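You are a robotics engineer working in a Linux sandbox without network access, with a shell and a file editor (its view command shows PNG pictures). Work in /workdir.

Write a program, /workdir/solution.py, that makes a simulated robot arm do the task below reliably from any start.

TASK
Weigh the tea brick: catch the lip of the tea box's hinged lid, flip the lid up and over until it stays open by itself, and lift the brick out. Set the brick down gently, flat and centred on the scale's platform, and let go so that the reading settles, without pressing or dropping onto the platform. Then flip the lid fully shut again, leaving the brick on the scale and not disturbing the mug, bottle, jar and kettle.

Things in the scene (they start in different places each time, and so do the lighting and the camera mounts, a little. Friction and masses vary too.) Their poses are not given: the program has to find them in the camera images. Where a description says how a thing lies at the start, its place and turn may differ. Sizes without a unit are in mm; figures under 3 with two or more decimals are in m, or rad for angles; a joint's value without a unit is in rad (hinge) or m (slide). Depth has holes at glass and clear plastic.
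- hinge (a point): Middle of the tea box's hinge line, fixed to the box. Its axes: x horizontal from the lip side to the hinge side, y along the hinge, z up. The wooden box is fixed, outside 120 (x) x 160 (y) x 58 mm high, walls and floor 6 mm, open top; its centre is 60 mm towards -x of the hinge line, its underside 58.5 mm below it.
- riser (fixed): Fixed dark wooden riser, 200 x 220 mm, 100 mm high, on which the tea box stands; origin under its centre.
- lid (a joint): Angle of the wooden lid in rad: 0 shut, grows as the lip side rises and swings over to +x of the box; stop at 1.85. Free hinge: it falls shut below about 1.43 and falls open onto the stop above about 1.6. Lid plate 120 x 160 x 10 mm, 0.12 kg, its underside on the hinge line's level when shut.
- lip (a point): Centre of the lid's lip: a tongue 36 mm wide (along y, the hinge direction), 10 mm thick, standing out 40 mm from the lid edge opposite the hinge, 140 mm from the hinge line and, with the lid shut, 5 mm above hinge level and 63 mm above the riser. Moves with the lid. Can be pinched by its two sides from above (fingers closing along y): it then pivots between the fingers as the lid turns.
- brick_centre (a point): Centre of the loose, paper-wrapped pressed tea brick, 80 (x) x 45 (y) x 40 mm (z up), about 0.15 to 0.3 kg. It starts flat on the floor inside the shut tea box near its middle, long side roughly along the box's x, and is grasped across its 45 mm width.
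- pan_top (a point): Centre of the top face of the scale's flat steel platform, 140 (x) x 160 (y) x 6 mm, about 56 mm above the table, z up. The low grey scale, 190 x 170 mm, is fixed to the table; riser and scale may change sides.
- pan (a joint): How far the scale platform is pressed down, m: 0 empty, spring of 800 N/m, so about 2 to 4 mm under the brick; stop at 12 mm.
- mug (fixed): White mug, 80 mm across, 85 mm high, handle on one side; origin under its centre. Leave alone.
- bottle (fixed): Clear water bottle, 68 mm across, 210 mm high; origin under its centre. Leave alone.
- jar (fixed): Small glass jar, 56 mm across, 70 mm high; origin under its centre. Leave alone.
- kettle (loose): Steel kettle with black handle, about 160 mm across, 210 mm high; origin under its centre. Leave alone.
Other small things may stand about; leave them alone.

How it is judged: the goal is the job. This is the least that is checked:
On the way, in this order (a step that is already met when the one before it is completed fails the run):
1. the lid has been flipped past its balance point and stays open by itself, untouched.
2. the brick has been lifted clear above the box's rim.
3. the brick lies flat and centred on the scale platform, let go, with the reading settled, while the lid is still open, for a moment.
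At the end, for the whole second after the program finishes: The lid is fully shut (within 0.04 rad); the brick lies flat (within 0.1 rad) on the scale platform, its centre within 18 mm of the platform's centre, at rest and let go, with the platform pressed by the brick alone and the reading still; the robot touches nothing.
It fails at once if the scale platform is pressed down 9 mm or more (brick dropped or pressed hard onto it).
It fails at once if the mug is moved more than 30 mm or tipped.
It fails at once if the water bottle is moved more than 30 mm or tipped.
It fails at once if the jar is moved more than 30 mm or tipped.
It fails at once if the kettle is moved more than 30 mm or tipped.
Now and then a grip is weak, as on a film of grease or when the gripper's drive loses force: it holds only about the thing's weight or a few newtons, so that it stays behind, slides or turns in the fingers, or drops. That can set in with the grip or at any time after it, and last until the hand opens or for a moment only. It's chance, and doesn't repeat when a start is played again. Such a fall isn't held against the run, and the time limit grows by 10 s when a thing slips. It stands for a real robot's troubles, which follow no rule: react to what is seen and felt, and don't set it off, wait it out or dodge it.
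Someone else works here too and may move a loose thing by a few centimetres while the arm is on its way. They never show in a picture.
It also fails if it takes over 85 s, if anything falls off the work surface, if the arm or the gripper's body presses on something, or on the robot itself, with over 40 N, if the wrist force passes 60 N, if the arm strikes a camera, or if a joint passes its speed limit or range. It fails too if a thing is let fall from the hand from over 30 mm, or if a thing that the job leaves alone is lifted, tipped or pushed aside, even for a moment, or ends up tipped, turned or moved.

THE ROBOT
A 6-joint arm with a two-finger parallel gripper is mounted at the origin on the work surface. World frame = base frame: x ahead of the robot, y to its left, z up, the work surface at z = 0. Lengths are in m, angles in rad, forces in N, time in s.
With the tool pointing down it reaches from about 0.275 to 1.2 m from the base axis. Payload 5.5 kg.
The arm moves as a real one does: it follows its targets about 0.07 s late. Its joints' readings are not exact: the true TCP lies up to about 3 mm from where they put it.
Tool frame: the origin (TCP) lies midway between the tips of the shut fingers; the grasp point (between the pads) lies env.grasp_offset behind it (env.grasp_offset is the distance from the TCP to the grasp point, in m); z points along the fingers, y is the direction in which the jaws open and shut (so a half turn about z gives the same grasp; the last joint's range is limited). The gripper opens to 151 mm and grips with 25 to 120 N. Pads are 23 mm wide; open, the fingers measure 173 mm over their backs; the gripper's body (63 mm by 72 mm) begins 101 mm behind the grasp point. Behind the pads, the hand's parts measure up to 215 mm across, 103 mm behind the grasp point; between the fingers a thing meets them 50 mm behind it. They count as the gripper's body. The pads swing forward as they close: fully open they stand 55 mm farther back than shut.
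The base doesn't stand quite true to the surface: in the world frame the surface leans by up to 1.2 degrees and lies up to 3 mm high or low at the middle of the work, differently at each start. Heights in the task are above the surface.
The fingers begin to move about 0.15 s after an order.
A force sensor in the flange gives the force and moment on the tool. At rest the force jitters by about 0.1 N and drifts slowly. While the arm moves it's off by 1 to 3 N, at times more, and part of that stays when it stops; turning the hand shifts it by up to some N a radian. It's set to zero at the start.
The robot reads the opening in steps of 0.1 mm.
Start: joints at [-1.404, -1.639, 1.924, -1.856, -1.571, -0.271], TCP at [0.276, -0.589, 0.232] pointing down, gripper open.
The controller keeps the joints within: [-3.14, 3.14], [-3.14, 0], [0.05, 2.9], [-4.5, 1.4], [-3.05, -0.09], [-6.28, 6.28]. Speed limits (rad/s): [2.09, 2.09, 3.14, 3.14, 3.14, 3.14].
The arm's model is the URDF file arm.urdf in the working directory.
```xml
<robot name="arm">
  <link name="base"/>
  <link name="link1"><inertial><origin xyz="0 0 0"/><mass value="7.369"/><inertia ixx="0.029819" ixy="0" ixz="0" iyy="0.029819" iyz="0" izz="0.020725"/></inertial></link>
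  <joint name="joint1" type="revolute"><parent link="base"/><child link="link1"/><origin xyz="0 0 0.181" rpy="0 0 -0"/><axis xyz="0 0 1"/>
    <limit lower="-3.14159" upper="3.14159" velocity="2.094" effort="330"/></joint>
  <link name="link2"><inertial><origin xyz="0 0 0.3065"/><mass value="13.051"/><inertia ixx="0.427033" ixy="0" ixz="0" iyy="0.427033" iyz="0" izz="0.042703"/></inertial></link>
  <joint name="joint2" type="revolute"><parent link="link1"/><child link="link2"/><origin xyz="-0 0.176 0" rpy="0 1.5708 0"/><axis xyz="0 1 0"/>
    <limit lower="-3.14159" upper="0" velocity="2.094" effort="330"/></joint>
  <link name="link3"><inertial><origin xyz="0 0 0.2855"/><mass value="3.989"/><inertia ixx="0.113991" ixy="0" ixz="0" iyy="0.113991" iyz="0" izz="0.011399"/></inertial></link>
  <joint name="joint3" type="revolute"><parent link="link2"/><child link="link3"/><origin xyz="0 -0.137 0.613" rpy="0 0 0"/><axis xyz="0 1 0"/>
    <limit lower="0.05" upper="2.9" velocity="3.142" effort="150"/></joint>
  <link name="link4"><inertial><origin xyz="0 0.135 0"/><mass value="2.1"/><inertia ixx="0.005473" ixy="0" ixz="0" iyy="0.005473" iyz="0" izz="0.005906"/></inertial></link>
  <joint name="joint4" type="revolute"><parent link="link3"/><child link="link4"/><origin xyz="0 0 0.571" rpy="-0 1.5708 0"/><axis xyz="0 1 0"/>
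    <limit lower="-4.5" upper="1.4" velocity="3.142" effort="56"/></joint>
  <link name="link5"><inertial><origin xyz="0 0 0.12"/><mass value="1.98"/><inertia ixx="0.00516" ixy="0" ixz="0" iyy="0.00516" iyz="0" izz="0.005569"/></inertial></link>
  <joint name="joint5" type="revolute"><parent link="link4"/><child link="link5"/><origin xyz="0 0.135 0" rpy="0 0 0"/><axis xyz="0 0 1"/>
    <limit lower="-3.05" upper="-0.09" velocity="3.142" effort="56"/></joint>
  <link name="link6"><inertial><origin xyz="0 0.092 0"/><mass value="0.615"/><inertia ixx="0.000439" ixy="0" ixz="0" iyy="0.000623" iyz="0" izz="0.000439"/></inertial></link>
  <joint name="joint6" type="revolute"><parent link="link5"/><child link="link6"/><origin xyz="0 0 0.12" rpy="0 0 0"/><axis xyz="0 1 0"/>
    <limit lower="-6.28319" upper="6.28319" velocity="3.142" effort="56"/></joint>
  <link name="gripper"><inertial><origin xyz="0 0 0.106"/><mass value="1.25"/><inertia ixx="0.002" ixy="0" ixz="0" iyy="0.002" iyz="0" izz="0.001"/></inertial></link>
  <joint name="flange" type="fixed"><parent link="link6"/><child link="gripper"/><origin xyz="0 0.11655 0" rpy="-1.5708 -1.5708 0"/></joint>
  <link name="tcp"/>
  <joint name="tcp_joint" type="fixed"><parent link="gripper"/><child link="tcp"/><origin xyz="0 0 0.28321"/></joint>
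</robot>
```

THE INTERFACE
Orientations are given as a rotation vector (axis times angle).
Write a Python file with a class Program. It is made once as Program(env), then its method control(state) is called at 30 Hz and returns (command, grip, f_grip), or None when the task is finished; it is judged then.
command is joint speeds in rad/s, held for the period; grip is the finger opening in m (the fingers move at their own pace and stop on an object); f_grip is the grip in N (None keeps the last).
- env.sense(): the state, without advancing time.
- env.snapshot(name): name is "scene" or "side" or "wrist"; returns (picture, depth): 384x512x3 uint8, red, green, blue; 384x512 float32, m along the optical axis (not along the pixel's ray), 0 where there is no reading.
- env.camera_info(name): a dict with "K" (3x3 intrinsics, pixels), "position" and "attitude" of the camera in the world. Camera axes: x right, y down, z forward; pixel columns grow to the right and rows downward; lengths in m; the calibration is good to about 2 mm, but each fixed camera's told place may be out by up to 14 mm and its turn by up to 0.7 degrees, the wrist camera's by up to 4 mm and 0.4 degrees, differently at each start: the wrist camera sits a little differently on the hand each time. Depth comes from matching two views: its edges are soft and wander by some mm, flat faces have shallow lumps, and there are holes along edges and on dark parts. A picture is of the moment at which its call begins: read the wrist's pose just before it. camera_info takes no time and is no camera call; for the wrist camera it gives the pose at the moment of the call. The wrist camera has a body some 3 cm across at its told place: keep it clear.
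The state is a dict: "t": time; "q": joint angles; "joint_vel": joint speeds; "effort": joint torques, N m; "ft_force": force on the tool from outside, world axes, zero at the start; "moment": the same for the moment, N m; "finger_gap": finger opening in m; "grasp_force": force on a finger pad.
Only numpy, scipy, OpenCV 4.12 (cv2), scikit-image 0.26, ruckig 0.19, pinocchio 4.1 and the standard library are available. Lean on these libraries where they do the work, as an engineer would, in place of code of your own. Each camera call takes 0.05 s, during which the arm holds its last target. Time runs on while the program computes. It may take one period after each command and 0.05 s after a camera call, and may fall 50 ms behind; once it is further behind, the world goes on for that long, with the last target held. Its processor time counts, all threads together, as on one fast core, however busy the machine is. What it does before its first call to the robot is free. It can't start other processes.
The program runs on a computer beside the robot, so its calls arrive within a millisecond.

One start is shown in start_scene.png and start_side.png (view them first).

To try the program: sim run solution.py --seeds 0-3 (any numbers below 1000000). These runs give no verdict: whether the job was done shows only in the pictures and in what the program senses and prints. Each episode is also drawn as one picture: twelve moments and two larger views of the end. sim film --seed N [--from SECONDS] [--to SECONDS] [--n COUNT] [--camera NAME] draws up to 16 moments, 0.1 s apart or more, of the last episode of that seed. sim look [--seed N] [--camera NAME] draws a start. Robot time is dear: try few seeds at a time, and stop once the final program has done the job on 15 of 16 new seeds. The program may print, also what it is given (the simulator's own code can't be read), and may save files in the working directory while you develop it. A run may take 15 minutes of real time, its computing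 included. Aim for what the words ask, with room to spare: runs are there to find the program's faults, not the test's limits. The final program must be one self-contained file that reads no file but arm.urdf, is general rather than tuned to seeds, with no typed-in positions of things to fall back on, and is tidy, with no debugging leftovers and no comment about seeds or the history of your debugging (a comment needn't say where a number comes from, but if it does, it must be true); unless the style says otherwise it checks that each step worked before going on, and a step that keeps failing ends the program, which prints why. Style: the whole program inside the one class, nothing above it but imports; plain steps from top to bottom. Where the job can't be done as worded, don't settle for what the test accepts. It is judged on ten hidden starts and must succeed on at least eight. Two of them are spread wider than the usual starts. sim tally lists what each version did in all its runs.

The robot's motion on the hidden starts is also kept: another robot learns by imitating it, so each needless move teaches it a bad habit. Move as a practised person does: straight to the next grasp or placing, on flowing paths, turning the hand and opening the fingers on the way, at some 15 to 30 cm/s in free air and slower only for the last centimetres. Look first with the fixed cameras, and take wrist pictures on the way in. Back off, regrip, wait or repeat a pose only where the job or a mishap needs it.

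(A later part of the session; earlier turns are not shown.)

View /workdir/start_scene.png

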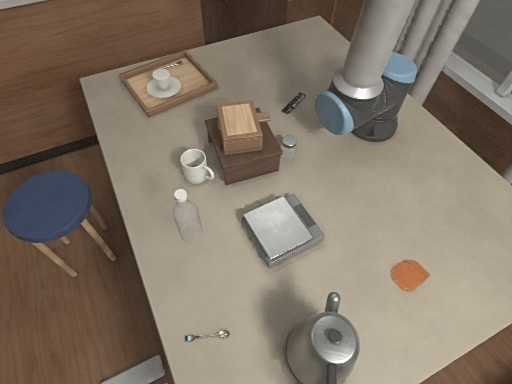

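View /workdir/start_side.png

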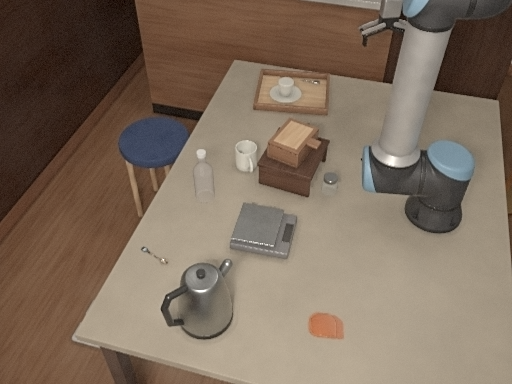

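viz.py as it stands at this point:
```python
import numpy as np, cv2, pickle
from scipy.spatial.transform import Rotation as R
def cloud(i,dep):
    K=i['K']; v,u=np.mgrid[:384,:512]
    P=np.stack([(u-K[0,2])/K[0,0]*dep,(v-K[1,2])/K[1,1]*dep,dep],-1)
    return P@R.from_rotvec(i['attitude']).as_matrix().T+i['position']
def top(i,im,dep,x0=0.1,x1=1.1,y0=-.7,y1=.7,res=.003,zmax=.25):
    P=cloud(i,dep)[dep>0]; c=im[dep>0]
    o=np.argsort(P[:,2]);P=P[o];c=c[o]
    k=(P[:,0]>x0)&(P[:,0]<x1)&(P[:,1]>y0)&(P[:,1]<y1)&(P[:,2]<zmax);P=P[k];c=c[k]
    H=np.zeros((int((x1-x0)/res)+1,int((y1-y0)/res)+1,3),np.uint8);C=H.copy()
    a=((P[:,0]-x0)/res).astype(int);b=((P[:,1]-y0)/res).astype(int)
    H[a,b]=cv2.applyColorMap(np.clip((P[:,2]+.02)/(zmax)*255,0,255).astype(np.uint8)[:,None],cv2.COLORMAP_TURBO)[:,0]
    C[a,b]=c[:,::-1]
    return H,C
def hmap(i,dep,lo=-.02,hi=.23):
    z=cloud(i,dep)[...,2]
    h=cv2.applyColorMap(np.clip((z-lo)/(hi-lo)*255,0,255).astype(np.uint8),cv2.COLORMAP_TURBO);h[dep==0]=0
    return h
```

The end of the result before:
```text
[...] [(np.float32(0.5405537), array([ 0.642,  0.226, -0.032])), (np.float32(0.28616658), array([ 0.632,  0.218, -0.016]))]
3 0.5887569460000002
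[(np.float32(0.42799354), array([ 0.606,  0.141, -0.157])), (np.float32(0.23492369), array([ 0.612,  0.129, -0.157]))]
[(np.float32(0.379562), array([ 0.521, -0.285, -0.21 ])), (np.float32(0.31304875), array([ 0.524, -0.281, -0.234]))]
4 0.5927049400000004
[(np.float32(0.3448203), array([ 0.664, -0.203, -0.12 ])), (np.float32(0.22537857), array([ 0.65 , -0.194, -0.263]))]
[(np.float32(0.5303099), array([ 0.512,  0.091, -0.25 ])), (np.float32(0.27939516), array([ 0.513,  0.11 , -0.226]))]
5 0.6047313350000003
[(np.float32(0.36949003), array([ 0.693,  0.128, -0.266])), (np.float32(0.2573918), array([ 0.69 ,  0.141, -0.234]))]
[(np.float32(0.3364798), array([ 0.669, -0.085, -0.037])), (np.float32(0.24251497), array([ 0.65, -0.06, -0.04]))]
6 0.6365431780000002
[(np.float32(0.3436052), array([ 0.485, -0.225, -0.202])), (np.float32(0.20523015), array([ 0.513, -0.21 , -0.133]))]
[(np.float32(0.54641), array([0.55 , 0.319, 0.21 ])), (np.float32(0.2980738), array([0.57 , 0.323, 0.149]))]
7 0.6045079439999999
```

```bash
cd /workdir; cat > tail_log.py <<'E'


import pickle as _pk, glob as _gl, os as _os, time as _tm
_Base = Program
class _Env:
    def __init__(s, env): s.e=env; s.pics=[]; s.grasp_offset=env.grasp_offset
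    def sense(s): return s.e.sense()
    def camera_info(s,n): return s.e.camera_info(n)
    def snapshot(s,n):
        i=s.e.camera_info(n); st=s.e.sense(); r=s.e.snapshot(n); s.pics.append((n,i,r[0],r[1],st)); return r
class Program(_Base):
    def __init__(s, env):
        super().__init__(_Env(env)); s._log=[]; s._name='data/run_%d.pkl'%(_tm.time_ns()//1000%10**10); print(s._name)
    def control(s, st):
        r=None
        try:
            r=super().control(st)
            s._log.append((st,s.pose.copy(),s.opening,None if r is None else r[0]))
            return r
        finally:
            if r is None: _pk.dump((s._log,s.env.pics),open(s._name,'wb'))
E
cat draft.py tail_log.py > dev.py; sim run dev.py --seeds 0-1
cat > plot.py <<'E'
from viz import *
import sys
def plot(fn):
    log,pics=pickle.load(open(fn,'rb'))
    t=np.array([l[0]['t'] for l in log]);W=1536
    def pan(Y,lo,hi,name,step):
        C=np.full((220,W,3),255,np.uint8)
        for g in np.arange(np.ceil(lo/step)*step,hi,step):
            y=int(220-(g-lo)/(hi-lo)*220);cv2.line(C,(0,y),(W,y),(220,220,220));cv2.putText(C,'%g'%round(g,3),(0,y),0,.35,0)
        for s in range(int(t[-1])+1):
            x=int(s/t[-1]*W);cv2.line(C,(x,0),(x,220),(220,220,220));cv2.putText(C,str(s),(x,215),0,.35,0)
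        for p in pics:
            x=int(p[4]['t']/t[-1]*W);cv2.line(C,(x,0),(x,20),(255,0,255))
        for y,c in zip(np.atleast_2d(Y.T),((0,0,255),(0,160,0),(255,0,0),(0,0,0))):
            cv2.polylines(C,[np.c_[t/t[-1]*W,220-(y-lo)/(hi-lo)*220].astype(np.int32)],False,c)
        cv2.putText(C,name,(40,15),0,.5,0);return C
    P=np.array([l[1][:3] for l in log]);V=np.r_[0,np.linalg.norm(np.diff(P,axis=0),axis=1)*30]
    return np.vstack([pan(np.array([l[0]['ft_force'] for l in log]),-20,20,'F',5),
      pan(np.array([[l[0]['finger_gap']*1e3,l[0]['grasp_force'],l[2]*1e3] for l in log]),0,100,'gap, gripF, cmd',20),
      pan(np.c_[V,P[:,2]],0,.45,'speed, z',.1)]),pics
if __name__=='__main__':
    A,pics=plot(sys.argv[1]); im=[p[2][...,::-1] for p in pics[2:] if p[0]=='wrist' or len(sys.argv)>2]
    if len(im)>9: im=[cv2.resize(i,(384,288),interpolation=cv2.INTER_AREA) for i in im];n=4
    else: n=3
    im+=[im[0]*0]*(-len(im)%n)
    cv2.imwrite('m.png',np.vstack([A]+[np.hstack(im[i:i+n]) for i in range(0,len(im),n)]))
E
python3 plot.py $(ls -t data/run_* | tail -1)
```

View /workdir/m.png

```text
seed 0: ran (20.05 s, 0.08 s of it while the program computed)
  peaks (forces smoothed over 0.04 s; joint_speed as a share of its limit): {'wrist_N': 13.1, 'joint_speed': 0.37}
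  printed:
    data/run_4674528023.pkl
    [(np.float32(0.41679335), array([ 0.57186732,  0.21541504, -0.016     ])), (np.float32(0.2415918), array([ 0.56261732,  0.22141504, -0.016     ]))]
    [(np.float32(0.49540216), array([ 0.57925   , -0.191     ,  0.14109091])), (np.float32(0.2734928), array([ 0.586875  , -0.195375  ,  0.08509091]))]
    0.7471126 [ 0.57186732  0.21541504 -0.016     ] [ 5.75349505e-01  2.04972251e-01  1.61092106e-01 -3.12546759e+00
      2.99818752e-03  1.80195130e-03]
    0.5053445 [ 0.57925    -0.191       0.14109091] [ 5.88411911e-01 -2.01612228e-01  5.19841840e-02 -3.12520751e+00
      7.30069011e-04  1.41096890e-01]
seed 1: ran (18.83 s, 0.07 s of it while the program computed)
  peaks (forces smoothed over 0.04 s; joint_speed as a share of its limit): {'wrist_N': 19.07, 'joint_speed': 0.25}
  printed:
    data/run_4674609797.pkl
    [(np.float32(0.34754145), array([ 0.66920873, -0.16202506,  0.03709091])), (np.float32(0.24161954), array([ 0.64449808, -0.16477001,  0.008     ]))]
    [(np.float32(0.5333412), array([ 0.64125,  0.226  , -0.04   ])), (np.float32(0.30655867), array([ 0.631875  ,  0.219     , -0.06909091]))]
    0.636685 [ 0.66920873 -0.16202506  0.03709091] [ 0.65967976 -0.1600245   0.15874551 -3.14105887  0.0186822   0.07265145]
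    0.40132517 [ 0.64125  0.226   -0.04   ] [ 0.63280864  0.23054119  0.05640765  3.13985727  0.01860909 -0.04890504]
seed 0 drawn, picture: /workdir/pics/film_12_0.png
seed 1 drawn, picture: /workdir/pics/film_12_1.png
2 run
```

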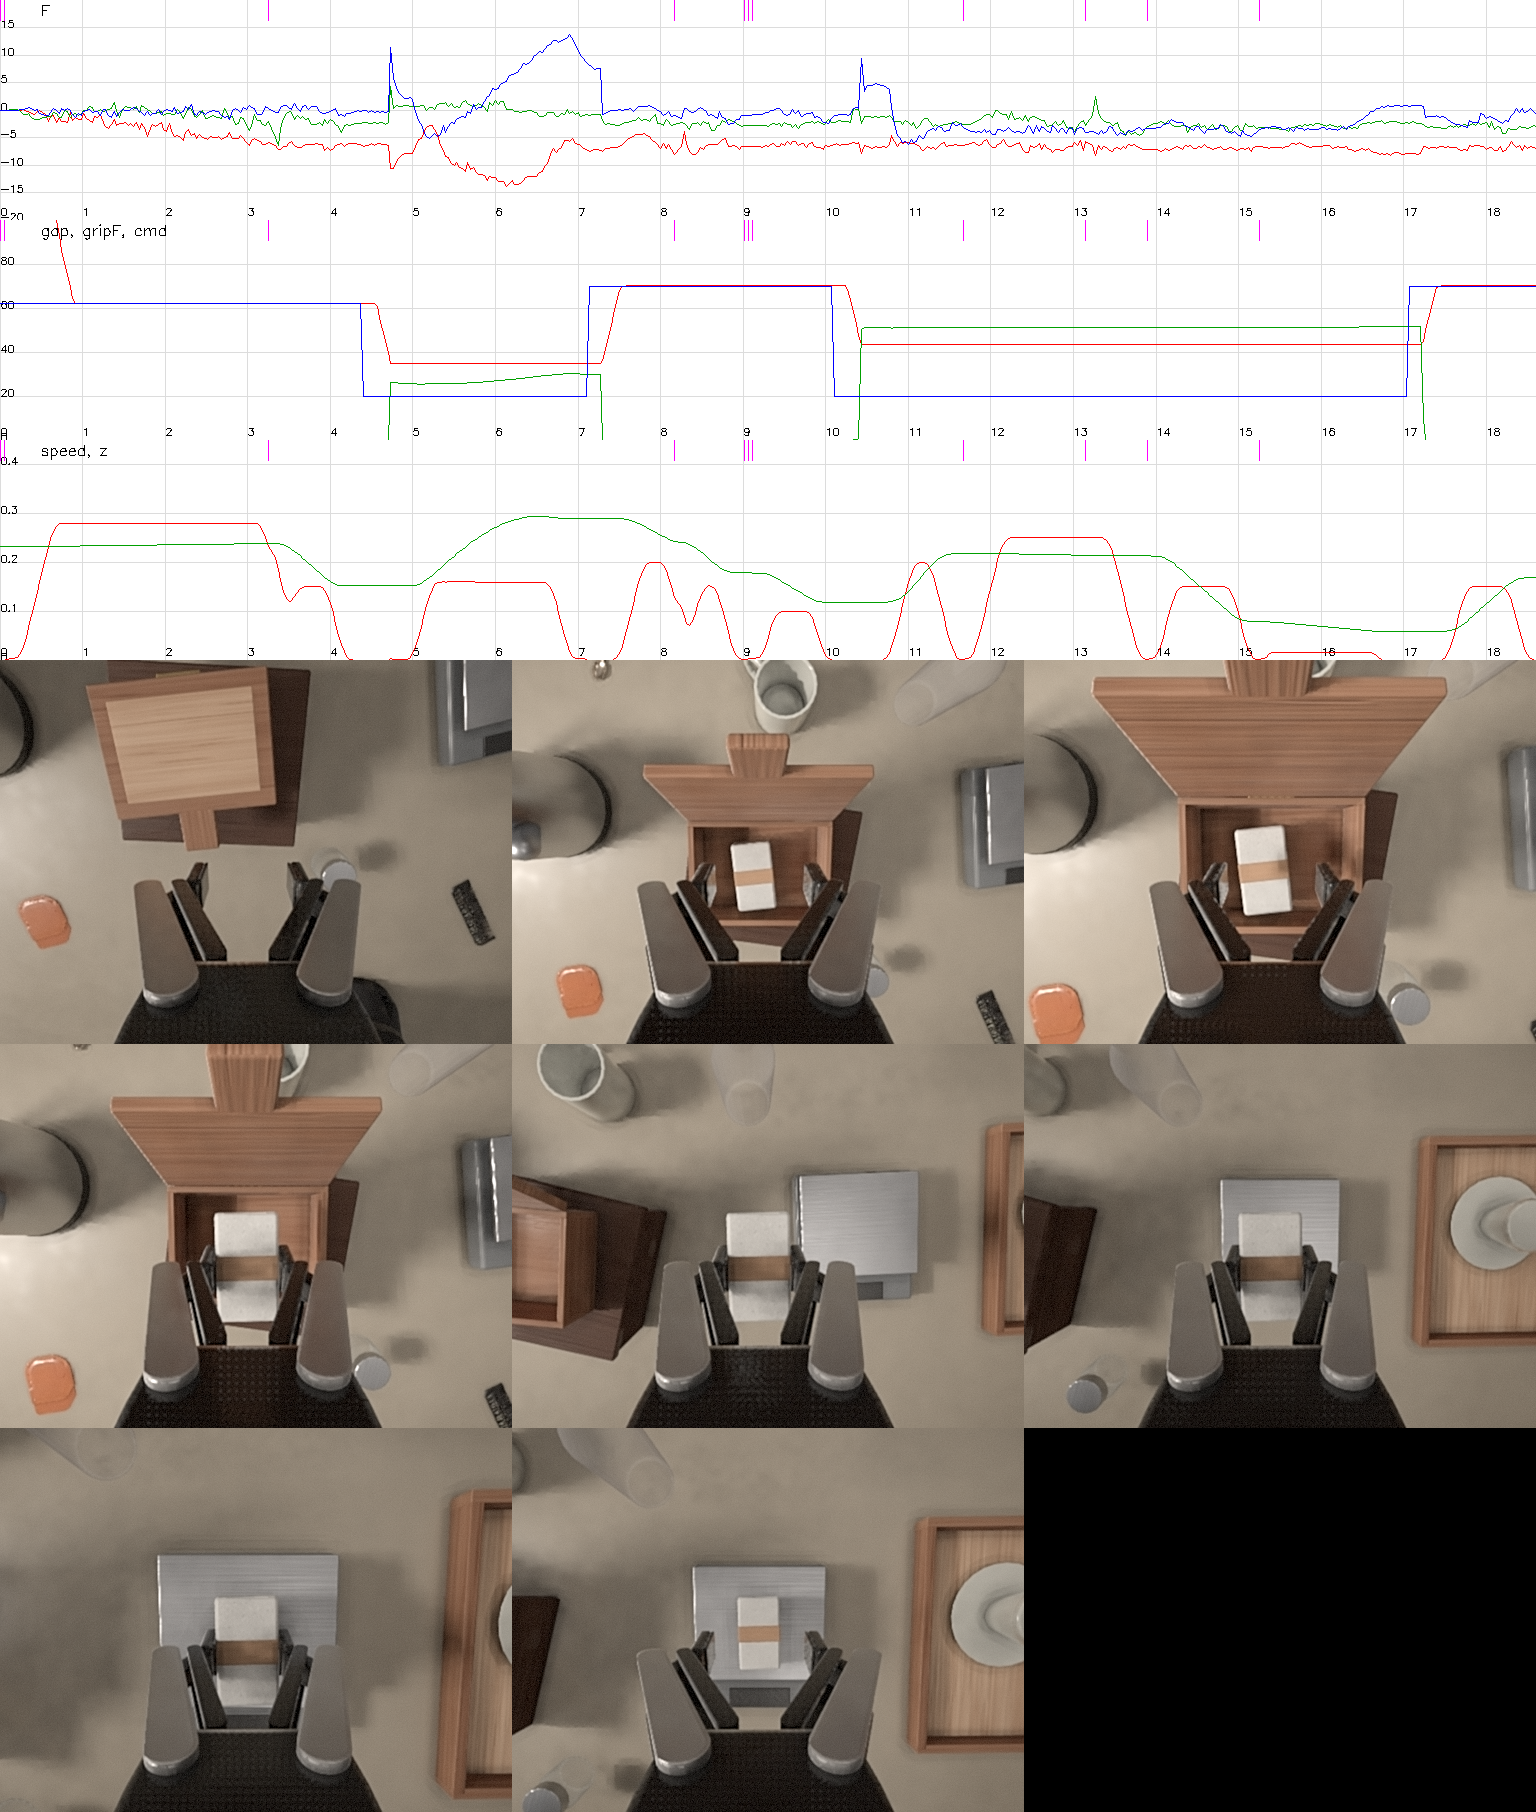

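```bash
cd /workdir; cat > solution.py <<'E'
from types import SimpleNamespace

import cv2
import numpy as np
import pinocchio as pin
import ruckig


class Program:
    """Opens the tea box, weighs the brick and shuts the box again.

    The job is a generator that yields one command per control period. Things are rigid frames in the world.
    A hand pose is (x, y, z, roll, pitch, yaw) of the TCP, with all angles zero when the fingers point down and
    the wrist camera faces +x. Moves are strokes that add up where they overlap, which rounds the corners.
    """

    DT = 1 / 30
    TRIES = 4
    FAST, BRISK, SLOW, CREEP = 0.28, 0.18, 0.09, 0.02  # m/s
    ACCELERATION, JERK = 0.7, 4.0
    GIVE, FORCE_NOISE = 0.0004, 1.5  # m/s per N while holding the lid; N that are not given way to

    DOWN = np.diag([1.0, -1.0, -1.0])
    LINK = 0.0793  # radius of the pads' swing
    LEAN = 0.14  # leaning the hand keeps its camera off the open lid
    LIP_FORCE, BRICK_FORCE = 25, 50

    LID = np.array([(0, -0.08), (0, 0.08), (-0.12, 0.08), (-0.12, 0.018), (-0.16, 0.018), (-0.16, -0.018),
                    (-0.12, -0.018), (-0.12, -0.08)])
    HINGE_HEIGHT, LID_THICKNESS, LIP_WIDTH = 0.1585, 0.010, 0.036
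    LID_STOP, LID_FALLS_SHUT, LID_FALLS_OPEN = 1.85, 1.43, 1.6
    PIVOT, PIVOT_DEPTH = 0.147, 0.013  # where the lip turns in the pads: from the hinge, from the finger tips
    PAN_SIZE, PAN_HEIGHT, PAN_SAG = (0.14, 0.16), 0.056, 0.003
    BRICK_SIZE, BRICK_DEPTH = (0.08, 0.045, 0.04), 0.027  # the tips reach this far below the brick's top
    TALLEST = 0.21

    def __init__(self, env):
        cv2.setNumThreads(1)
        self.env = env
        self.model = pin.buildModelFromUrdf("arm.urdf")
        self.data = self.model.createData()
        self.tcp = self.model.getFrameId("tcp")
        self.camera_error = np.zeros(3)
        self.strokes = []
        self.steps = self.job()

    def control(self, state):
        self.state = state
        try:
            return next(self.steps, None)
        except RuntimeError as reason:
            print(f"Stopped at {state['t']:.1f} s: {reason}")
            return None

    # ---------------------------------------------------------------- the job

    def job(self):
        self.q = self.state["q"].copy()
        self.pose = self.goal = self.pose_of(self.forward(self.q))
        self.opening, self.force = self.LIP_WIDTH + 0.026, self.LIP_FORCE
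        self.tare()
        self.survey()
        yield from self.approach_box()
        view = yield from self.open_lid()
        yield from self.weigh_brick(view)
        yield from self.shut_lid()
        print("The brick is on the scale and the lid is shut.")

    def survey(self):
        """Find the box, the scale and whatever stands tall, roughly, with the fixed cameras."""
        views = [self.look(name) for name in ("scene", "side")]
        for view in views:
            view.camera = self.table_in(view).actInv(view.camera)
            view.points = self.cloud(view)
        lid = self.search(views, self.LID, self.HINGE_HEIGHT + self.LID_THICKNESS, "tea box")
        self.hinge = lid * self.shift(z=-self.LID_THICKNESS)
        self.pan = self.search(views, self.rectangle(*self.PAN_SIZE), self.PAN_HEIGHT, "scale")
        points = np.vstack([view.points.reshape(-1, 3) for view in views])
        points = points[(points[:, 2] > 0.14) & (points[:, 2] < self.TALLEST + 0.02), :2]
        off_box = np.linalg.norm(points - (self.hinge * self.shift(x=-0.06)).translation[:2], axis=1) > 0.15
        self.tall = points[off_box & (np.linalg.norm(points, axis=1) > 0.3)]

    def approach_box(self):
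        """Head for the lip, and measure the table's lean and the box with the wrist camera on the way in."""
        self.go(self.lip_pose(0, above=0.09), self.FAST)
        for remaining in (0.045, 0.01, 0):
            yield from self.run(remaining)
            view = self.look("wrist")
            self.centre_camera(view)
            table = self.table_in(view)
            lid, score = self.fit(view, self.LID, table * self.hinge * self.shift(z=self.LID_THICKNESS), 0.04, 0.25)
            if score > 0.4:
                self.hinge, self.pan = lid * self.shift(z=-self.LID_THICKNESS), table * self.pan
                return
        raise RuntimeError("the wrist camera does not see the lid")

    def open_lid(self):
        """Swing the lid over to its stop. Returns a picture of the open box."""
        angle = 0
        for _ in range(self.TRIES):
            if (yield from self.pinch_lip(angle)):
                yield from self.swing_lid(angle, self.LID_STOP - 0.05)
            yield from self.let_go(0.07)
            if self.hinge.actInv(self.pose[:3])[0] > 0:
                self.go(self.hand_pose(self.hinge, (-0.06, 0, 0.075), self.LEAN), self.BRISK)
                yield from self.run(0.035)
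            else:
                yield from self.clear_lid()
            view = self.look("wrist")
            angle = self.lid_angle(view)
            if angle > self.LID_FALLS_OPEN + 0.1:
                return view
            print(f"The lid did not stay open ({angle:.2f} rad).")
            angle = 0 if angle < self.LID_FALLS_SHUT - 0.1 else angle
            self.go(self.lip_pose(angle, above=0.05), self.BRISK)
            yield from self.run(0.02)
        raise RuntimeError("could not open the lid")

    def weigh_brick(self, view):
        """Bring the brick to the middle of the platform, from the box or from wherever it has slipped to."""
        brick = self.find_brick(view, self.hinge.act(np.array([-0.06, 0, 0])), 0.1)
        for _ in range(self.TRIES + 1):
            if brick is None:
                view, brick = yield from self.search_brick()
            held = yield from self.pick_brick(view, brick)
            placed = held and (yield from self.carry_brick(held)) and (yield from self.set_down(held))
            brick = None
            if not placed:
                print("The brick is not in the hand as it should be.")
                continue
            yield from self.let_go(0.07)
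            self.go(self.raised(self.goal, 0.11), self.FAST)
            yield from self.run(0.075)
            view = self.look("wrist")
            brick = self.find_brick(view, self.pan.translation, 0.15)
            if brick and self.on_pan(brick):
                return
            print("The brick does not lie flat and centred on the platform.")
        raise RuntimeError("could not put the brick on the scale")

    def shut_lid(self):
        angle = self.LID_STOP
        for _ in range(self.TRIES):
            self.opening = self.LIP_WIDTH + 0.026
            yield from self.travel(self.lip_pose(angle, above=0.055), 0.015)
            if (yield from self.pinch_lip(angle)) and (yield from self.swing_lid(angle, 0.05, remaining=0.004)):
                touch = self.felt()[2] + 4
                self.go(self.raised(self.goal, -0.013), self.CREEP)
                yield from self.run(unless=lambda: self.felt()[2] > touch)
                self.stop()
            yield from self.let_go(0.06)
            yield from self.clear_lid()
            angle = self.lid_angle(self.look("wrist"))
            if angle < 0.04:
                return
            print(f"The lid is not shut ({angle:.2f} rad).")
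            angle = self.LID_STOP if angle > self.LID_FALLS_OPEN else angle
        raise RuntimeError("could not shut the lid")

    # ---------------------------------------------------------------- handling the lid

    def lip_pose(self, angle, above=0.0):
        pivot = pin.rpy.rpyToMatrix(0, angle, 0) @ (-self.PIVOT, 0, self.LID_THICKNESS / 2)
        return self.hand_pose(self.hinge, pivot + (0, 0, above - self.PIVOT_DEPTH), 0, self.LIP_WIDTH)

    def pinch_lip(self, angle):
        self.opening = self.LIP_WIDTH + 0.026
        self.go(self.lip_pose(angle), 0.14)
        return (yield from self.close_on(self.LIP_WIDTH, self.LIP_FORCE, comply=True))

    def swing_lid(self, start, end, remaining=0.001):
        """Lead the lip round the hinge, giving way to the forces that errors in the arc bring about."""
        self.stroke(lambda u: self.lip_pose(start + u * (end - start)), abs(end - start) * self.PIVOT, self.BRISK)
        done = yield from self.run(remaining, comply=True,
                                   unless=lambda: self.lost(self.LIP_WIDTH) or np.linalg.norm(self.felt()) > 30)
        if not done:
            yield from self.brake()
        return done

    def clear_lid(self):
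        self.go(self.raised(self.goal, 0.05), self.BRISK)
        yield from self.run()

    # ---------------------------------------------------------------- handling the brick

    def search_brick(self):
        """Look for a lost brick from above: first from where the hand is, then from nearer the base."""
        self.opening = 0.07 if self.pose[2] < self.HINGE_HEIGHT else 0.1
        near = self.pose[:3]
        for back, height in ((0, 0.24), (0.1, 0.33), (0, 0.36)):
            self.go(np.r_[near[0] - back, near[1], max(height, near[2]), 0, -self.LEAN, self.pose[5]], self.BRISK)
            yield from self.run()
            yield from self.wait(0.3)
            view = self.look("wrist")
            brick = self.find_brick(view, near, 0.35)
            if brick:
                return view, brick
        raise RuntimeError("cannot find the brick")

    def pick_brick(self, view, brick):
        """Grasp the brick, looking again just above it. Returns the grasp, or None if it failed."""
        grasp = self.plan_grasp(view, brick)
        if np.linalg.norm(grasp.above[:2] - self.goal[:2]) > 0.045:
            over = np.r_[grasp.above[:2], max(grasp.above[2], self.clear_height(grasp.above)), grasp.above[3:]]
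            yield from self.travel(over, 0.02)
        for _ in range(self.TRIES):
            self.opening = max(grasp.opening, grasp.width + 0.02)
            self.go(grasp.above, self.BRISK)
            yield from self.run(0.015)
            view = self.look("wrist")
            seen = self.find_brick(view, brick.top.translation, 0.1)
            if seen is None:
                return None
            aimed, brick, grasp = grasp, seen, self.plan_grasp(view, seen)
            if self.distance(grasp.above - aimed.above) < 0.008:
                break
        self.opening = grasp.opening
        if self.state["finger_gap"] > grasp.opening + 0.004:
            self.go(grasp.above, self.SLOW)
            yield from self.wait(0.3)
        self.go(grasp.pose, self.SLOW)
        if (yield from self.close_on(grasp.width, self.BRICK_FORCE)):
            grasp.brick = brick
            return grasp
        yield from self.let_go(grasp.opening)
        return None

    def carry_brick(self, grasp):
        """Lift the brick clear and bring it over the platform, which is measured on the way."""
        lost = lambda: self.lost(grasp.width)
        lifted = np.r_[self.goal[:2], max(self.clear_height(self.goal), self.goal[2] + 0.03), self.goal[3:]]
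        self.go(lifted, self.BRISK)
        above_pan = lambda: self.hand_pose(self.pan, (0, 0, 0.055), grasp.lean)
        if (yield from self.run(0.025, unless=lost)) and (yield from self.travel(above_pan(), 0.13, unless=lost)):
            self.measure_pan(self.look("wrist"), 0.04, 0.25)
            self.go(above_pan(), self.BRISK)
            if (yield from self.run(0.02, unless=lost)):
                return True
        yield from self.brake()
        return False

    def set_down(self, grasp):
        """Lower the brick, as it now sits in the fingers, until the platform bears it."""
        lost = lambda: self.lost(grasp.width)
        for attempt in range(self.TRIES):
            view = self.look("wrist")
            brick = self.find_brick(view, view.hand.translation, 0.07)
            if brick is None or lost():
                return False
            lowest = self.lowest_corner(brick, self.pan)
            if attempt > 0 and lowest < 0:
                return True
            yield self.tick()
            if lowest > 0.015:
                self.measure_pan(view, 0.015, 0.1)
            in_hand = view.hand.actInv(brick.top)
            self.go(self.placing_pose(in_hand, brick, 0.007), self.SLOW)
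            self.tare()
            if (yield from self.run(0.003, unless=lambda: lost() or self.felt()[2] > 4)):
                self.tare()
                self.go(self.placing_pose(in_hand, brick, -self.PAN_SAG), self.CREEP)
                yield from self.run(unless=lambda: lost() or self.felt()[2] > 2.5)
            short = self.pose[2] - self.placing_pose(in_hand, brick, 0)[2]
            self.stop()
            if short < 0 and self.felt()[2] > 0.8:
                return True
            yield from self.wait(0.1)
        return False

    def placing_pose(self, in_hand, brick, height):
        """The hand pose that holds the brick level and centred at this height above the platform."""
        up = in_hand.rotation[:, 2]
        turn = self.leaning(np.clip(np.arctan2(up[0], -up[2]), -0.45, 0.6))
        held = pin.SE3(turn, np.zeros(3)) * in_hand
        centre = held.act(np.array([0, 0, -brick.size[2] / 2]))
        bottom = self.lowest_corner(SimpleNamespace(top=held, size=brick.size), pin.SE3.Identity())
        return self.pose_of(self.pan * pin.SE3(turn, np.array([-centre[0], -centre[1], height - bottom])))

    @staticmethod
    def lowest_corner(brick, frame):
        top = frame.actInv(brick.top)
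        upward = top.rotation[2]
        return top.translation[2] - abs(upward[0]) * brick.size[0] / 2 - upward[2] * brick.size[2]

    def on_pan(self, brick):
        top = self.pan.actInv(brick.top)
        return (np.linalg.norm(top.translation[:2]) < 0.011 and top.rotation[2, 2] > np.cos(0.08)
                and abs(top.translation[2] - brick.size[2] + self.PAN_SAG) < 0.008)

    def plan_grasp(self, view, brick):
        """The first grasp that has room for the hand: across the width if possible, else across the ends."""
        obstacles = self.obstacles(view, brick)
        outward = brick.top.rotation.T @ self.hinge.rotation[:, 0]
        lengthwise = 0 if outward[0] > 0 else np.pi
        crosswise = np.copysign(np.pi / 2, outward[1])
        ways = [(lengthwise, brick.size[1], (0, 0.012, -0.012)), (crosswise, brick.size[0], (0,)),
                (crosswise + np.pi, brick.size[0], (0,))]
        for slack in (0.004, 0.001):
            for yaw, width, shifts in ways:
                frame = brick.top * self.shift(yaw=yaw)
                for lean, along in ((a, b) for a in (self.LEAN, 0, 0.4, -0.3) for b in shifts):
                    tips = frame * pin.SE3(self.leaning(lean), np.array([along, 0, -self.BRICK_DEPTH]))
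                    left, right = np.array(self.room(tips, obstacles)) - width / 2
                    if min(left, right) < slack:
                        continue
                    left, right = min(left / 2, 0.012), min(right / 2, 0.012)
                    pose = self.hand_pose(frame, (along, (left - right) / 2, -self.BRICK_DEPTH), lean, width)
                    above = pose - np.r_[(self.BRICK_DEPTH + 0.02) * tips.rotation[:, 2], 0, 0, 0]
                    return SimpleNamespace(pose=pose, above=above, width=width, lean=lean,
                                           opening=width + left + right)
        raise RuntimeError("there is no room for the fingers beside the brick")

    def room(self, tips, obstacles):
        """How far the left and the right pad can open, for a hand that comes in along its own axis."""
        x, y, z = self.within(tips, obstacles).T
        if np.any((np.hypot(x - 0.083, y) < 0.035) & (z < -0.19)):
            return 0, 0
        near = (z < 0.003) & (abs(x) < np.interp(-z, (0.04, 0.05, 0.1, 0.115), (0.014, 0.024, 0.024, 0.04)))
        free = abs(y) - np.interp(-z, (0.04, 0.056), (0.011, 0.031))
        return free[near & (y <= 0)].min(initial=1), free[near & (y > 0)].min(initial=1)

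    def obstacles(self, view, brick):
        """Points on everything but the brick and the hand: as seen, and on the box's rim and open lid as known."""
        points, normals = self.surfaces(view)
        rays = points - view.camera.translation
        points = points[-(normals * rays).sum(-1) > 0.5 * np.linalg.norm(rays, axis=-1)][::2]
        local = self.within(brick.top, points)
        of_brick = (abs(local[:, :2]) < np.array(brick.size[:2]) / 2 + 0.005).all(1)
        in_box = (abs(self.within(self.hinge, points)[:, :2] - (-0.06, 0)) < (0.062, 0.082)).all(1)
        points = points[~of_brick & ~in_box & ~self.of_hand(view, points) & (np.linalg.norm(local, axis=1) < 0.3)]
        rim = self.outline_points(self.rectangle(0.108, 0.148), 0.004)[0] - 0.06
        radius, y = np.mgrid[0:0.161:0.01, -0.08:0.081:0.01].reshape(2, -1)
        lid = np.c_[-radius * np.cos(self.LID_STOP), y, radius * np.sin(self.LID_STOP)]
        box = np.vstack([np.c_[rim.real, rim.imag, 0 * rim.real], lid[(radius < 0.125) | (abs(y) < 0.025)]])
        return np.vstack([points, self.within(self.hinge.inverse(), box)])

    # ---------------------------------------------------------------- fingers and touch

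    def close_on(self, width, force, comply=False):
        """Finish the move under way and close the fingers. True if they hold something of this width."""
        self.tare()
        if not (yield from self.run(0.002, unless=lambda: self.felt()[2] > 12)):
            self.stop()
            self.go(self.raised(self.pose, 0.01), self.SLOW)
            yield from self.run()
            return False
        self.opening, self.force = width - 0.018, force
        yield from self.wait(0.15)
        self.tare()
        for _ in range(round(0.8 / self.DT)):
            yield self.tick(comply)
            if self.state["grasp_force"] > 0.6 * force:
                yield from self.wait(0.07, comply)
                return -0.008 < self.state["finger_gap"] - width < 0.006
        return False

    def let_go(self, opening):
        free = min(self.state["finger_gap"] + 0.008, opening - 0.001)
        self.opening = opening
        for _ in range(round(1 / self.DT)):
            yield self.tick()
            if self.state["finger_gap"] > free:
                return
        raise RuntimeError("the fingers do not open")

    def lost(self, width):
        return self.state["finger_gap"] < width - 0.010

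    def tare(self):
        self.zero = self.state["ft_force"].copy()

    def felt(self):
        return self.state["ft_force"] - self.zero

    # ---------------------------------------------------------------- moving the arm

    def clear_height(self, pose):
        """A height at which the hand, with the brick in it, can move sideways from here."""
        by_box = np.linalg.norm(self.hinge.actInv(pose[:3])[:2] - (-0.06, 0)) < 0.21
        return (self.hinge if by_box else self.pan).translation[2] + 0.05

    def travel(self, target, remaining, unless=None):
        """Go to a pose, passing the side of the box and its lid well clear, and over anything tall."""
        start = self.goal
        a, b = self.hinge.actInv(start[:3]), self.hinge.actInv(target[:3])
        inner, outer = (a, b) if abs(a[1]) < abs(b[1]) else (b, a)
        vias = []
        if abs(inner[1]) < 0.14 < abs(outer[1]):
            share = (np.copysign(0.14, outer[1]) - a[1]) / (b[1] - a[1])
            x, y, z = a + share * (b - a)
            vias = [np.r_[self.hinge.act(np.array([min(x, inner[0]), y, max(z, inner[2])])),
                          start[3:] + share * (target[3:] - start[3:])]]
        line = np.linspace(start[:2], target[:2], 20)[3:-3]
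        if (np.linalg.norm(self.tall[:, None] - line, axis=2).min(1, initial=1) < 0.075).sum() > 3:
            vias = [np.r_[pose[:2], max(pose[2], self.TALLEST + 0.06), pose[3:]] for pose in [start, *vias, target]]
        for via in vias:
            self.go(via, self.FAST)
            if not (yield from self.run(0.07 if len(vias) == 1 else 0.03, unless=unless)):
                return False
        self.go(target, self.FAST)
        return (yield from self.run(remaining, unless=unless))

    def go(self, pose, speed):
        step = pose - self.goal
        self.stroke(lambda u: u * step, self.distance(step), speed)

    def stroke(self, path, length, speed):
        """Start a jerk-limited stroke along path(0..1), on top of those under way."""
        length = max(length, 1e-4)
        limits, timing = ruckig.InputParameter(1), ruckig.Trajectory(1)
        limits.target_position = [1.0]
        limits.max_velocity = [speed / length]
        limits.max_acceleration = [self.ACCELERATION / length]
        limits.max_jerk = [self.JERK / length]
        ruckig.Ruckig(1).calculate(limits, timing)
        self.strokes.append(SimpleNamespace(path=path, timing=timing, time=0.0, last=path(0)))
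        self.goal = self.goal + path(1) - path(0)

    def run(self, remaining=0.0, unless=None, comply=False):
        """Move until no more than this distance remains. False if cut short by the condition."""
        while self.strokes and self.distance(self.goal - self.pose) >= remaining:
            if unless and unless():
                return False
            yield self.tick(comply)
        return True

    def wait(self, seconds, comply=False):
        for _ in range(round(seconds / self.DT)):
            yield self.tick(comply)

    def brake(self):
        for pace in np.linspace(0.85, 0.15, 6):
            yield self.tick(pace=pace)
        self.stop()

    def stop(self):
        self.strokes, self.goal = [], self.pose

    def tick(self, comply=False, pace=1.0):
        """Advance the strokes by one period and return the command that follows them."""
        if np.linalg.norm(self.felt()) > 45:
            raise RuntimeError("the hand has run into something")
        for stroke in self.strokes:
            stroke.time = min(stroke.time + pace * self.DT, stroke.timing.duration)
            now = stroke.path(stroke.timing.at_time(stroke.time)[0][0])
            self.pose, stroke.last = self.pose + now - stroke.last, now
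        self.strokes = [stroke for stroke in self.strokes if stroke.time < stroke.timing.duration]
        if comply:
            push = self.felt() - np.clip(self.felt(), -self.FORCE_NOISE, self.FORCE_NOISE)
            give = np.r_[self.GIVE * self.DT * push, 0, 0, 0]
            self.pose, self.goal = self.pose + give, self.goal + give
        q, turn = self.q, pin.rpy.rpyToMatrix(self.pose[3:]) @ self.DOWN
        for _ in range(2):
            hand = self.forward(q)
            jacobian = pin.computeFrameJacobian(self.model, self.data, q, self.tcp, pin.LOCAL_WORLD_ALIGNED)
            q = q + np.linalg.solve(jacobian, np.r_[self.pose[:3] - hand.translation, pin.log3(turn @ hand.rotation.T)])
        speeds, self.q = (q - self.q) / self.DT, q
        if (np.any(abs(speeds) > 0.9 * self.model.velocityLimit)
                or np.any((q < self.model.lowerPositionLimit) | (q > self.model.upperPositionLimit))):
            raise RuntimeError("the move is beyond the arm's limits")
        return speeds, self.opening, self.force

    # ---------------------------------------------------------------- geometry

    def forward(self, q):
        pin.framesForwardKinematics(self.model, self.data, q)
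        return self.data.oMf[self.tcp].copy()

    def pose_of(self, hand):
        return np.r_[hand.translation, pin.rpy.matrixToRpy(hand.rotation @ self.DOWN)]

    def leaning(self, lean):
        return pin.rpy.rpyToMatrix(0, -lean, 0) @ self.DOWN

    def hand_pose(self, frame, tips, lean, gap=0.045):
        """The pose that puts the finger tips at this point of the frame when they are this far apart."""
        turn, swing = self.leaning(lean), self.LINK - np.sqrt(self.LINK ** 2 - gap ** 2 / 4)
        return self.pose_of(frame * pin.SE3(turn, tips + swing * turn[:, 2]))

    @staticmethod
    def raised(pose, height):
        return pose + (0, 0, height, 0, 0, 0)

    @staticmethod
    def distance(step):
        """The size of a change of pose; turning counts as the way that the back of the hand goes."""
        return max(np.linalg.norm(step[:3]), 0.2 * np.linalg.norm(step[3:]))

    @staticmethod
    def shift(x=0.0, y=0.0, z=0.0, yaw=0.0):
        return pin.SE3(pin.rpy.rpyToMatrix(0, 0, yaw), np.array([x, y, z], float))

    @staticmethod
    def within(frame, points):
        """World points in the coordinates of a frame."""
        return (points - frame.translation) @ frame.rotation

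    @staticmethod
    def rectangle(length, width):
        return np.array([(1, -1), (1, 1), (-1, 1), (-1, -1)]) * (length / 2, width / 2)

    @staticmethod
    def outline_points(outline, spacing):
        """Points along an anticlockwise outline and their outward directions, as complex numbers."""
        corners, points, outward = outline @ (1, 1j), [], []
        for corner, side in zip(corners, np.roll(corners, -1) - corners):
            count = int(abs(side) / spacing)
            points.append(corner + side * (np.arange(count) + 0.5) / count)
            outward.append(np.full(count, -1j * side / abs(side)))
        return np.concatenate(points), np.concatenate(outward)

    @staticmethod
    def plane_through(points, bands):
        """A frame whose xy plane runs through most of the points; outliers are trimmed band by band."""
        terms, on = np.c_[points[:, :2], np.ones(len(points))], slice(None)
        for band in bands:
            a, b, c = plane = np.linalg.lstsq(terms[on], points[on, 2], rcond=None)[0]
            on = abs(terms @ plane - points[:, 2]) < band
        turn = pin.Quaternion.FromTwoVectors(np.array([0.0, 0.0, 1.0]), np.array([-a, -b, 1.0]))
        return pin.SE3(turn.matrix(), np.array([0, 0, c]))

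    # ---------------------------------------------------------------- seeing

    def look(self, name):
        state, info = self.env.sense(), self.env.camera_info(name)
        picture, depth = self.env.snapshot(name)
        hand = self.forward(state["q"])
        camera = pin.SE3(pin.exp3(np.asarray(info["attitude"])), np.asarray(info["position"]))
        if name == "wrist":
            camera.translation = camera.translation - hand.rotation @ self.camera_error
        view = SimpleNamespace(picture=picture, depth=depth, K=np.asarray(info["K"]), camera=camera, hand=hand,
                               gap=state["finger_gap"], surfaces=None)
        view.points = self.cloud(view)
        return view

    @staticmethod
    def cloud(view):
        """The world point of every pixel, NaN where there is no depth."""
        depth = np.where(view.depth > 0, view.depth, np.nan).astype(np.float32)
        rows, columns = np.indices(depth.shape, np.float32)
        to_world = np.c_[view.camera.rotation @ np.linalg.inv(view.K), view.camera.translation]
        return cv2.transform(cv2.merge([columns * depth, rows * depth, depth]), to_world)

    @staticmethod
    def surfaces(view):
        """Smoothed points and their normals, at half the resolution and with pinholes filled."""
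        if view.surfaces is None:
            valid = (view.depth > 0).astype(np.float32)
            weight = cv2.pyrDown(valid)[..., None]
            points = cv2.pyrDown(np.nan_to_num(view.points)) / np.where(weight > 0.5, weight, np.nan)
            normals = np.cross(cv2.Sobel(points, -1, 0, 1), cv2.Sobel(points, -1, 1, 0))
            view.surfaces = points, normals / np.linalg.norm(normals, axis=-1, keepdims=True)
        return view.surfaces

    def of_hand(self, view, points):
        x, y, z = self.within(view.hand, points).T
        return (z < 0.005) & (abs(x) < 0.045) & (abs(y) < view.gap / 2 + 0.045)

    def centre_camera(self, view):
        """The hand is symmetrical, so any offset at which it is seen is the wrist camera's sideways error."""
        x, y, z = self.within(view.hand, view.points[view.depth > 0][::3]).T
        links = y[(abs(z + 0.11) < 0.03) & (abs(x - 0.02) < 0.008) & (abs(y) < 0.1)]
        if len(links) > 200:
            error = np.array([0, np.clip(np.percentile(links, (5, 10, 90, 95)).mean(), -0.005, 0.005), 0])
            self.camera_error = self.camera_error + error
            view.camera.translation = view.camera.translation - view.hand.rotation @ error
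            view.points = self.cloud(view)

    def table_in(self, view):
        points = view.points[::5, ::5].reshape(-1, 3).astype(float)
        points = points[(abs(points - (0.55, 0, 0)) < (0.35, 0.6, 0.045)).all(1)]
        return self.plane_through(points, (0.02, 0.012, 0.008, 0.005, 0.004, 0.003, 0.003))

    def heights(self, view, frame, reach, cell):
        """For a square grid on the frame's xy plane: how far above the plane the line of sight to each cell ends."""
        eye = view.camera.actInv(frame)
        to_picture = view.K @ np.c_[eye.rotation[:, :2] * cell, eye.act(np.array([-reach, -reach, 0]))]
        size = 2 * round(reach / cell) + 1
        heights = cv2.transform(view.points, frame.inverse().homogeneous[2:3])
        return cv2.warpPerspective(heights, to_picture, (size, size), flags=cv2.WARP_INVERSE_MAP | cv2.INTER_NEAREST,
                                   borderValue=np.nan)

    @staticmethod
    def evidence(heights, band):
        """1 where a surface lies in the plane, -1 where the camera sees through it, 0 where it cannot tell."""
        return (abs(heights) < band).astype(np.float32) - (heights <= -band)

    def fit(self, view, outline, frame, shift, turn, band=0.008, cell=0.001):
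        """Slide and turn a flat face's outline in the frame's plane until it matches the depth picture.

        Returns the face's frame and a score, 1 for a face that is seen whole and sharp.
        """
        reach = cell * round((np.linalg.norm(outline, axis=1).max() + shift + 0.015) / cell)
        face = np.zeros((2 * round(reach / cell) + 1,) * 2, np.uint8)
        cv2.fillPoly(face, [np.int32((outline + reach) / cell)], 1)
        heights = self.heights(view, frame, reach, cell)[face > 0]
        heights = heights[abs(heights) < 2 * band]
        if len(heights) < 50:
            return frame, 0.0
        frame = frame * self.shift(z=np.median(heights))
        evidence = self.evidence(self.heights(view, frame, reach, cell), band)
        points, outward = self.outline_points(outline, 0.009)
        best = np.zeros(3)
        for margin in (0.010, 0.006, 0.004):
            blurred = cv2.GaussianBlur(evidence, None, 0.5 * margin / cell)
            steps, yaws = np.linspace(-shift, shift, 9), np.linspace(-turn, turn, max(9, int(turn / 0.05) | 1))
            tries = best + np.stack(np.meshgrid(steps, steps, yaws), -1).reshape(-1, 3)
            probes = np.r_[points - margin * outward, points + margin * outward]
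            at = np.complex64((tries[:, :1] + 1j * tries[:, 1:2] + np.exp(1j * tries[:, 2:]) * probes
                               + reach * (1 + 1j)) / cell)
            seen = cv2.remap(blurred, at.view(np.float32).reshape(*at.shape, 2), None, cv2.INTER_LINEAR)
            scores = seen @ np.repeat(np.float32([1, -1]), len(points)) / len(probes)
            best, shift, turn = tries[scores.argmax()], shift / 3.5, min(turn / 3, 0.12)
        return frame * self.shift(best[0], best[1], 0, best[2]), scores.max()

    def search(self, views, outline, height, name):
        """Find a level face of known outline and height anywhere in front of the robot."""
        area, reach, cell = self.shift(x=0.6, z=height), 0.6, 0.005
        middle = (outline.min(0) + outline.max(0)) / 2
        fits = []
        for view in views:
            evidence = self.evidence(self.heights(view, area, reach, cell), 0.008)
            spot = np.array(cv2.minMaxLoc(cv2.blur(evidence, (26, 26)))[3]) * cell - reach
            fits.append(self.fit(view, outline - middle, area * self.shift(*spot), 0.035, 0.75, cell=0.002))
        frame, score = max(fits, key=lambda found: found[1])
        if score < 0.15:
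            raise RuntimeError(f"the fixed cameras do not see the {name}")
        return frame * self.shift(*-middle)

    def measure_pan(self, view, shift, turn):
        pan, score = self.fit(view, self.rectangle(*self.PAN_SIZE), self.pan, shift, turn, band=0.006)
        if score > 0.25:
            self.pan = pan

    def lid_angle(self, view):
        points = view.points[::2, ::2].reshape(-1, 3)
        x, y, z = self.within(self.hinge, points[~self.of_hand(view, points)]).T
        radius = np.hypot(x, z)
        on_lid = (abs(y) < 0.07) & (abs(radius - 0.105) < 0.025) & (z > 0.004) & (x < 0.06)
        if on_lid.sum() < 50:
            raise RuntimeError("cannot see the lid")
        angles = np.arctan2(z[on_lid], -x[on_lid])
        eye = self.hinge.actInv(view.camera.translation)
        top_side = angles < np.arctan2(eye[2], -eye[0])
        return np.median(angles - top_side * self.LID_THICKNESS / radius[on_lid])

    def find_brick(self, view, near, radius):
        """The brick's upper face, if a pale face of its size is seen near this point; x is its long side."""
        points, normals = self.surfaces(view)
        upward = (normals[..., 2] > 0.72) & (points[..., 2] > 0.02)
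        upward &= np.linalg.norm(points[..., :2] - near[:2], axis=-1) < radius
        colour = view.picture[::2, ::2]
        pale = colour.min(-1) > np.maximum(0.75 * colour.max(-1), 60)
        count, labels, stats, _ = cv2.connectedComponentsWithStats(upward.astype(np.uint8), connectivity=4)
        length, width, height = self.BRICK_SIZE
        best, best_score = None, 0.4
        for label in 1 + np.flatnonzero(stats[1:, cv2.CC_STAT_AREA] > 60):
            patch = labels == label
            if pale[patch].mean() < 0.35:
                continue
            face = points[patch].astype(float)
            plane = self.plane_through(face, (0.004, 0.002, 0.001, 0.001))
            centre, sides, degrees = cv2.minAreaRect(np.float32(self.within(plane, face)[:, :2]))
            if not (0.03 < max(sides) < 0.1 and 0.02 < min(sides) < 0.06):
                continue
            guess = plane * self.shift(*centre, yaw=np.radians(degrees + 90 * (sides[1] > sides[0])))
            top, score = self.fit(view, self.rectangle(length, width), guess, 0.008, 0.1, band=0.005)
            if score > best_score:
                best, best_score = SimpleNamespace(top=top, size=self.BRICK_SIZE, score=score, sides=sides), score
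        return best
E
cat > t5.py <<'E'
from viz import *
from solution import Program
import time,glob,pinocchio as pin
np.set_printoptions(precision=4,suppress=True,linewidth=200)
class Env:
    def camera_info(s,n): return s.d[n][1]
    def snapshot(s,n): return s.d[n][2:4]
    def sense(s): return s.d['wrist'][4]
def f(M): return np.r_[M.translation,pin.rpy.matrixToRpy(M.rotation)]
def T(fn,*a,**k):
    t=time.process_time();r=fn(*a,**k);print('     [%s %.0f ms]'%(fn.__name__,1e3*(time.process_time()-t)),end='');return r
for fn in sorted(glob.glob('data/run_*'))[:2]:
    log,pics=pickle.load(open(fn,'rb'));w=[p for p in pics if p[0]=='wrist']
    e=Env();e.d=dict(scene=pics[0],side=pics[1],wrist=w[0]);p=Program(e);T(p.survey);print(f(p.hinge),f(p.pan),len(p.tall))
    v=T(p.look,'wrist');T(p.centre_camera,v);tb=T(p.table_in,v)
    lid,s=T(p.fit,v,p.LID,tb*p.hinge*p.shift(z=.01),.04,.25);print(p.camera_error,f(lid),s);p.hinge=lid*p.shift(z=-.01);p.pan=tb*p.pan
    print(T(p.lid_angle,v))
    for k in range(1,len(w)):
        e.d['wrist']=w[k];v=p.look('wrist')
        if k<3: print(p.lid_angle(v))
        b=T(p.find_brick,v,v.hand.translation,.35)
        print(k,b and (f(p.hinge.actInv(b.top) if k<3 else (v.hand*pin.SE3(p.DOWN,np.zeros(3))).actInv(b.top) if k<7 else p.pan.actInv(b.top)),b.score,np.array(b.sides)))
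        if k<3: print(T(p.plan_grasp,v,b))
        if k>=4:
            pan,s=T(p.fit,v,p.rectangle(.14,.16),p.pan,.04,.25,band=.006);print(f(pan),s, p.lowest_corner(b,pan))
            if k==4:p.pan=pan
E
OPENBLAS_NUM_THREADS=1 python3 t5.py
```

```text
     [survey 79 ms][ 0.5711  0.2147  0.158   0.      0.     -0.02  ] [ 0.5793 -0.1911  0.0564  0.     -0.      0.1371] 5027
     [look 4 ms]     [centre_camera 9 ms]     [table_in 1 ms]     [fit 10 ms][0.     0.0015 0.    ] [0.5759 0.2063 0.1717 0.0161 0.003  0.0009] 0.828708
     [lid_angle 3 ms]-0.00026713958290472406
1.8494651661879378
     [find_brick 14 ms]1 (array([-0.0649,  0.007 , -0.0132, -0.0011, -0.0007,  0.1148]), np.float32(0.8361256), array([0.0735, 0.0373]))
     [plan_grasp 5 ms]namespace(pose=array([ 0.5114,  0.2142,  0.1185,  0.0154, -0.1395,  0.1135]), above=array([ 0.505 ,  0.2127,  0.1651,  0.0154, -0.1395,  0.1135]), width=0.045, lean=0.14, opening=0.06899999999999999)
1.8536709440660086
     [find_brick 17 ms]2 (array([-0.0647,  0.0062, -0.0133, -0.0006, -0.0021,  0.0998]), np.float32(0.85015446), array([0.0728, 0.0388]))
     [plan_grasp 5 ms]namespace(pose=array([ 0.5116,  0.2134,  0.1184,  0.0159, -0.1407,  0.0984]), above=array([ 0.5051,  0.212 ,  0.1649,  0.0159, -0.1407,  0.0984]), width=0.045, lean=0.14, opening=0.06899999999999999)
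     [find_brick 17 ms]3 (array([0.0008, 0.0002, 0.0304, 0.005 , 0.2095, 0.026 ]), np.float32(0.6284004), array([0.0736, 0.0419]))
     [find_brick 17 ms]4 (array([0.0007, 0.0004, 0.0304, 0.0018, 0.2098, 0.0162]), np.float32(0.6248235), array([0.0738, 0.0418]))
     [fit 7 ms][ 0.5886 -0.2     0.053   0.0164  0.0007  0.1441] 0.6972198 0.1488195134188104
     [find_brick 21 ms]5 (array([0.0011, 0.0001, 0.0303, 0.0046, 0.2102, 0.0262]), np.float32(0.6316017), array([0.0727, 0.0418]))
     [fit 7 ms][ 0.5878 -0.2001  0.0539  0.0164  0.0008  0.1371] 0.5352349 0.14823789713505667
     [find_brick 14 ms]6 (array([0.0011, 0.0005, 0.0303, 0.004 , 0.2102, 0.0201]), np.float32(0.645361), array([0.0727, 0.0417]))
     [fit 7 ms][ 0.5888 -0.2012  0.0542  0.0164  0.0007  0.1441] 0.51262474 0.013938090618589923
     [find_brick 18 ms]7 (array([-0.006 , -0.0002,  0.0379, -0.0005,  0.0027,  0.0063]), np.float32(0.8537598), array([0.0723, 0.0373]))
     [fit 7 ms][ 0.5886 -0.1999  0.051   0.0164  0.0007  0.1441] 0.6430603 -0.00012337058698520115
     [survey 41 ms][ 0.6699 -0.1619  0.1573  0.     -0.      0.0471] [ 0.6418  0.2257  0.0548  0.      0.     -0.02  ] 6757
     [look 2 ms]     [centre_camera 6 ms]     [table_in 1 ms]     [fit 9 ms][ 0.     -0.0023  0.    ] [ 0.6601 -0.1624  0.1681  0.0006  0.0187  0.0749] 0.7746522
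     [lid_angle 3 ms]0.0004293545077270339
1.856696157073624
     [find_brick 17 ms]1 (array([-0.056 , -0.0057, -0.0127,  0.0034, -0.0007,  3.0298]), np.float32(0.82186514), array([0.0362, 0.0723]))
     [plan_grasp 5 ms]namespace(pose=array([ 0.6041, -0.1725,  0.1162, -0.0049, -0.1206, -0.0362]), above=array([ 0.5984, -0.172 ,  0.1628, -0.0049, -0.1206, -0.0362]), width=0.045, lean=0.14, opening=0.06899999999999999)
1.8613827808199792
     [find_brick 13 ms]2 (array([-0.0554, -0.0063, -0.0132,  0.0011, -0.0018,  3.0252]), np.float32(0.85023177), array([0.0389, 0.0729]))
     [plan_grasp 6 ms]namespace(pose=array([ 0.6047, -0.173 ,  0.1157, -0.0027, -0.1195, -0.0411]), above=array([ 0.5991, -0.1726,  0.1624, -0.0027, -0.1195, -0.0411]), width=0.045, lean=0.14, opening=0.06899999999999999)
     [find_brick 14 ms]3 (array([ 0.0103, -0.0007,  0.0268, -0.0079,  0.21  , -0.0618]), np.float32(0.66236585), array([0.0733, 0.0415]))
     [find_brick 18 ms]4 (array([ 0.0103,  0.0002,  0.0246, -0.0029, -0.2209, -3.1365]), np.float32(0.6821884), array([0.0405, 0.0719]))
     [fit 7 ms][ 0.6327  0.226   0.0555 -0.002   0.0186 -0.0617] 0.5210032 0.14415623691877116
     [find_brick 23 ms]5 (array([ 0.0103,  0.0006,  0.0246, -0.004 , -0.2207, -3.1345]), np.float32(0.66286075), array([0.0409, 0.0716]))
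     [fit 7 ms][ 0.6329  0.2288  0.0558 -0.0018  0.0186 -0.0547] 0.46305197 0.14275936302300238
     [find_brick 14 ms]6 (array([ 0.0103,  0.    ,  0.0246, -0.0035, -0.221 , -3.1337]), np.float32(0.7090005), array([0.041 , 0.0745]))
     [fit 8 ms][ 0.6344  0.2271  0.0556 -0.0017  0.0186 -0.0478] 0.5512979 0.012843760166586428
     [find_brick 18 ms]7 (array([ 0.0041,  0.0049,  0.0367, -0.0024, -0.0011, -3.1232]), np.float32(0.8150462), array([0.0373, 0.0704]))
     [fit 8 ms][ 0.634   0.2287  0.0525 -0.0018  0.0186 -0.0547] 0.603601 -0.0003051003026685109
/workdir/solution.py:552: RuntimeWarning: invalid value encountered in divide
  view.surfaces = points, normals / np.linalg.norm(normals, axis=-1, keepdims=True)
```

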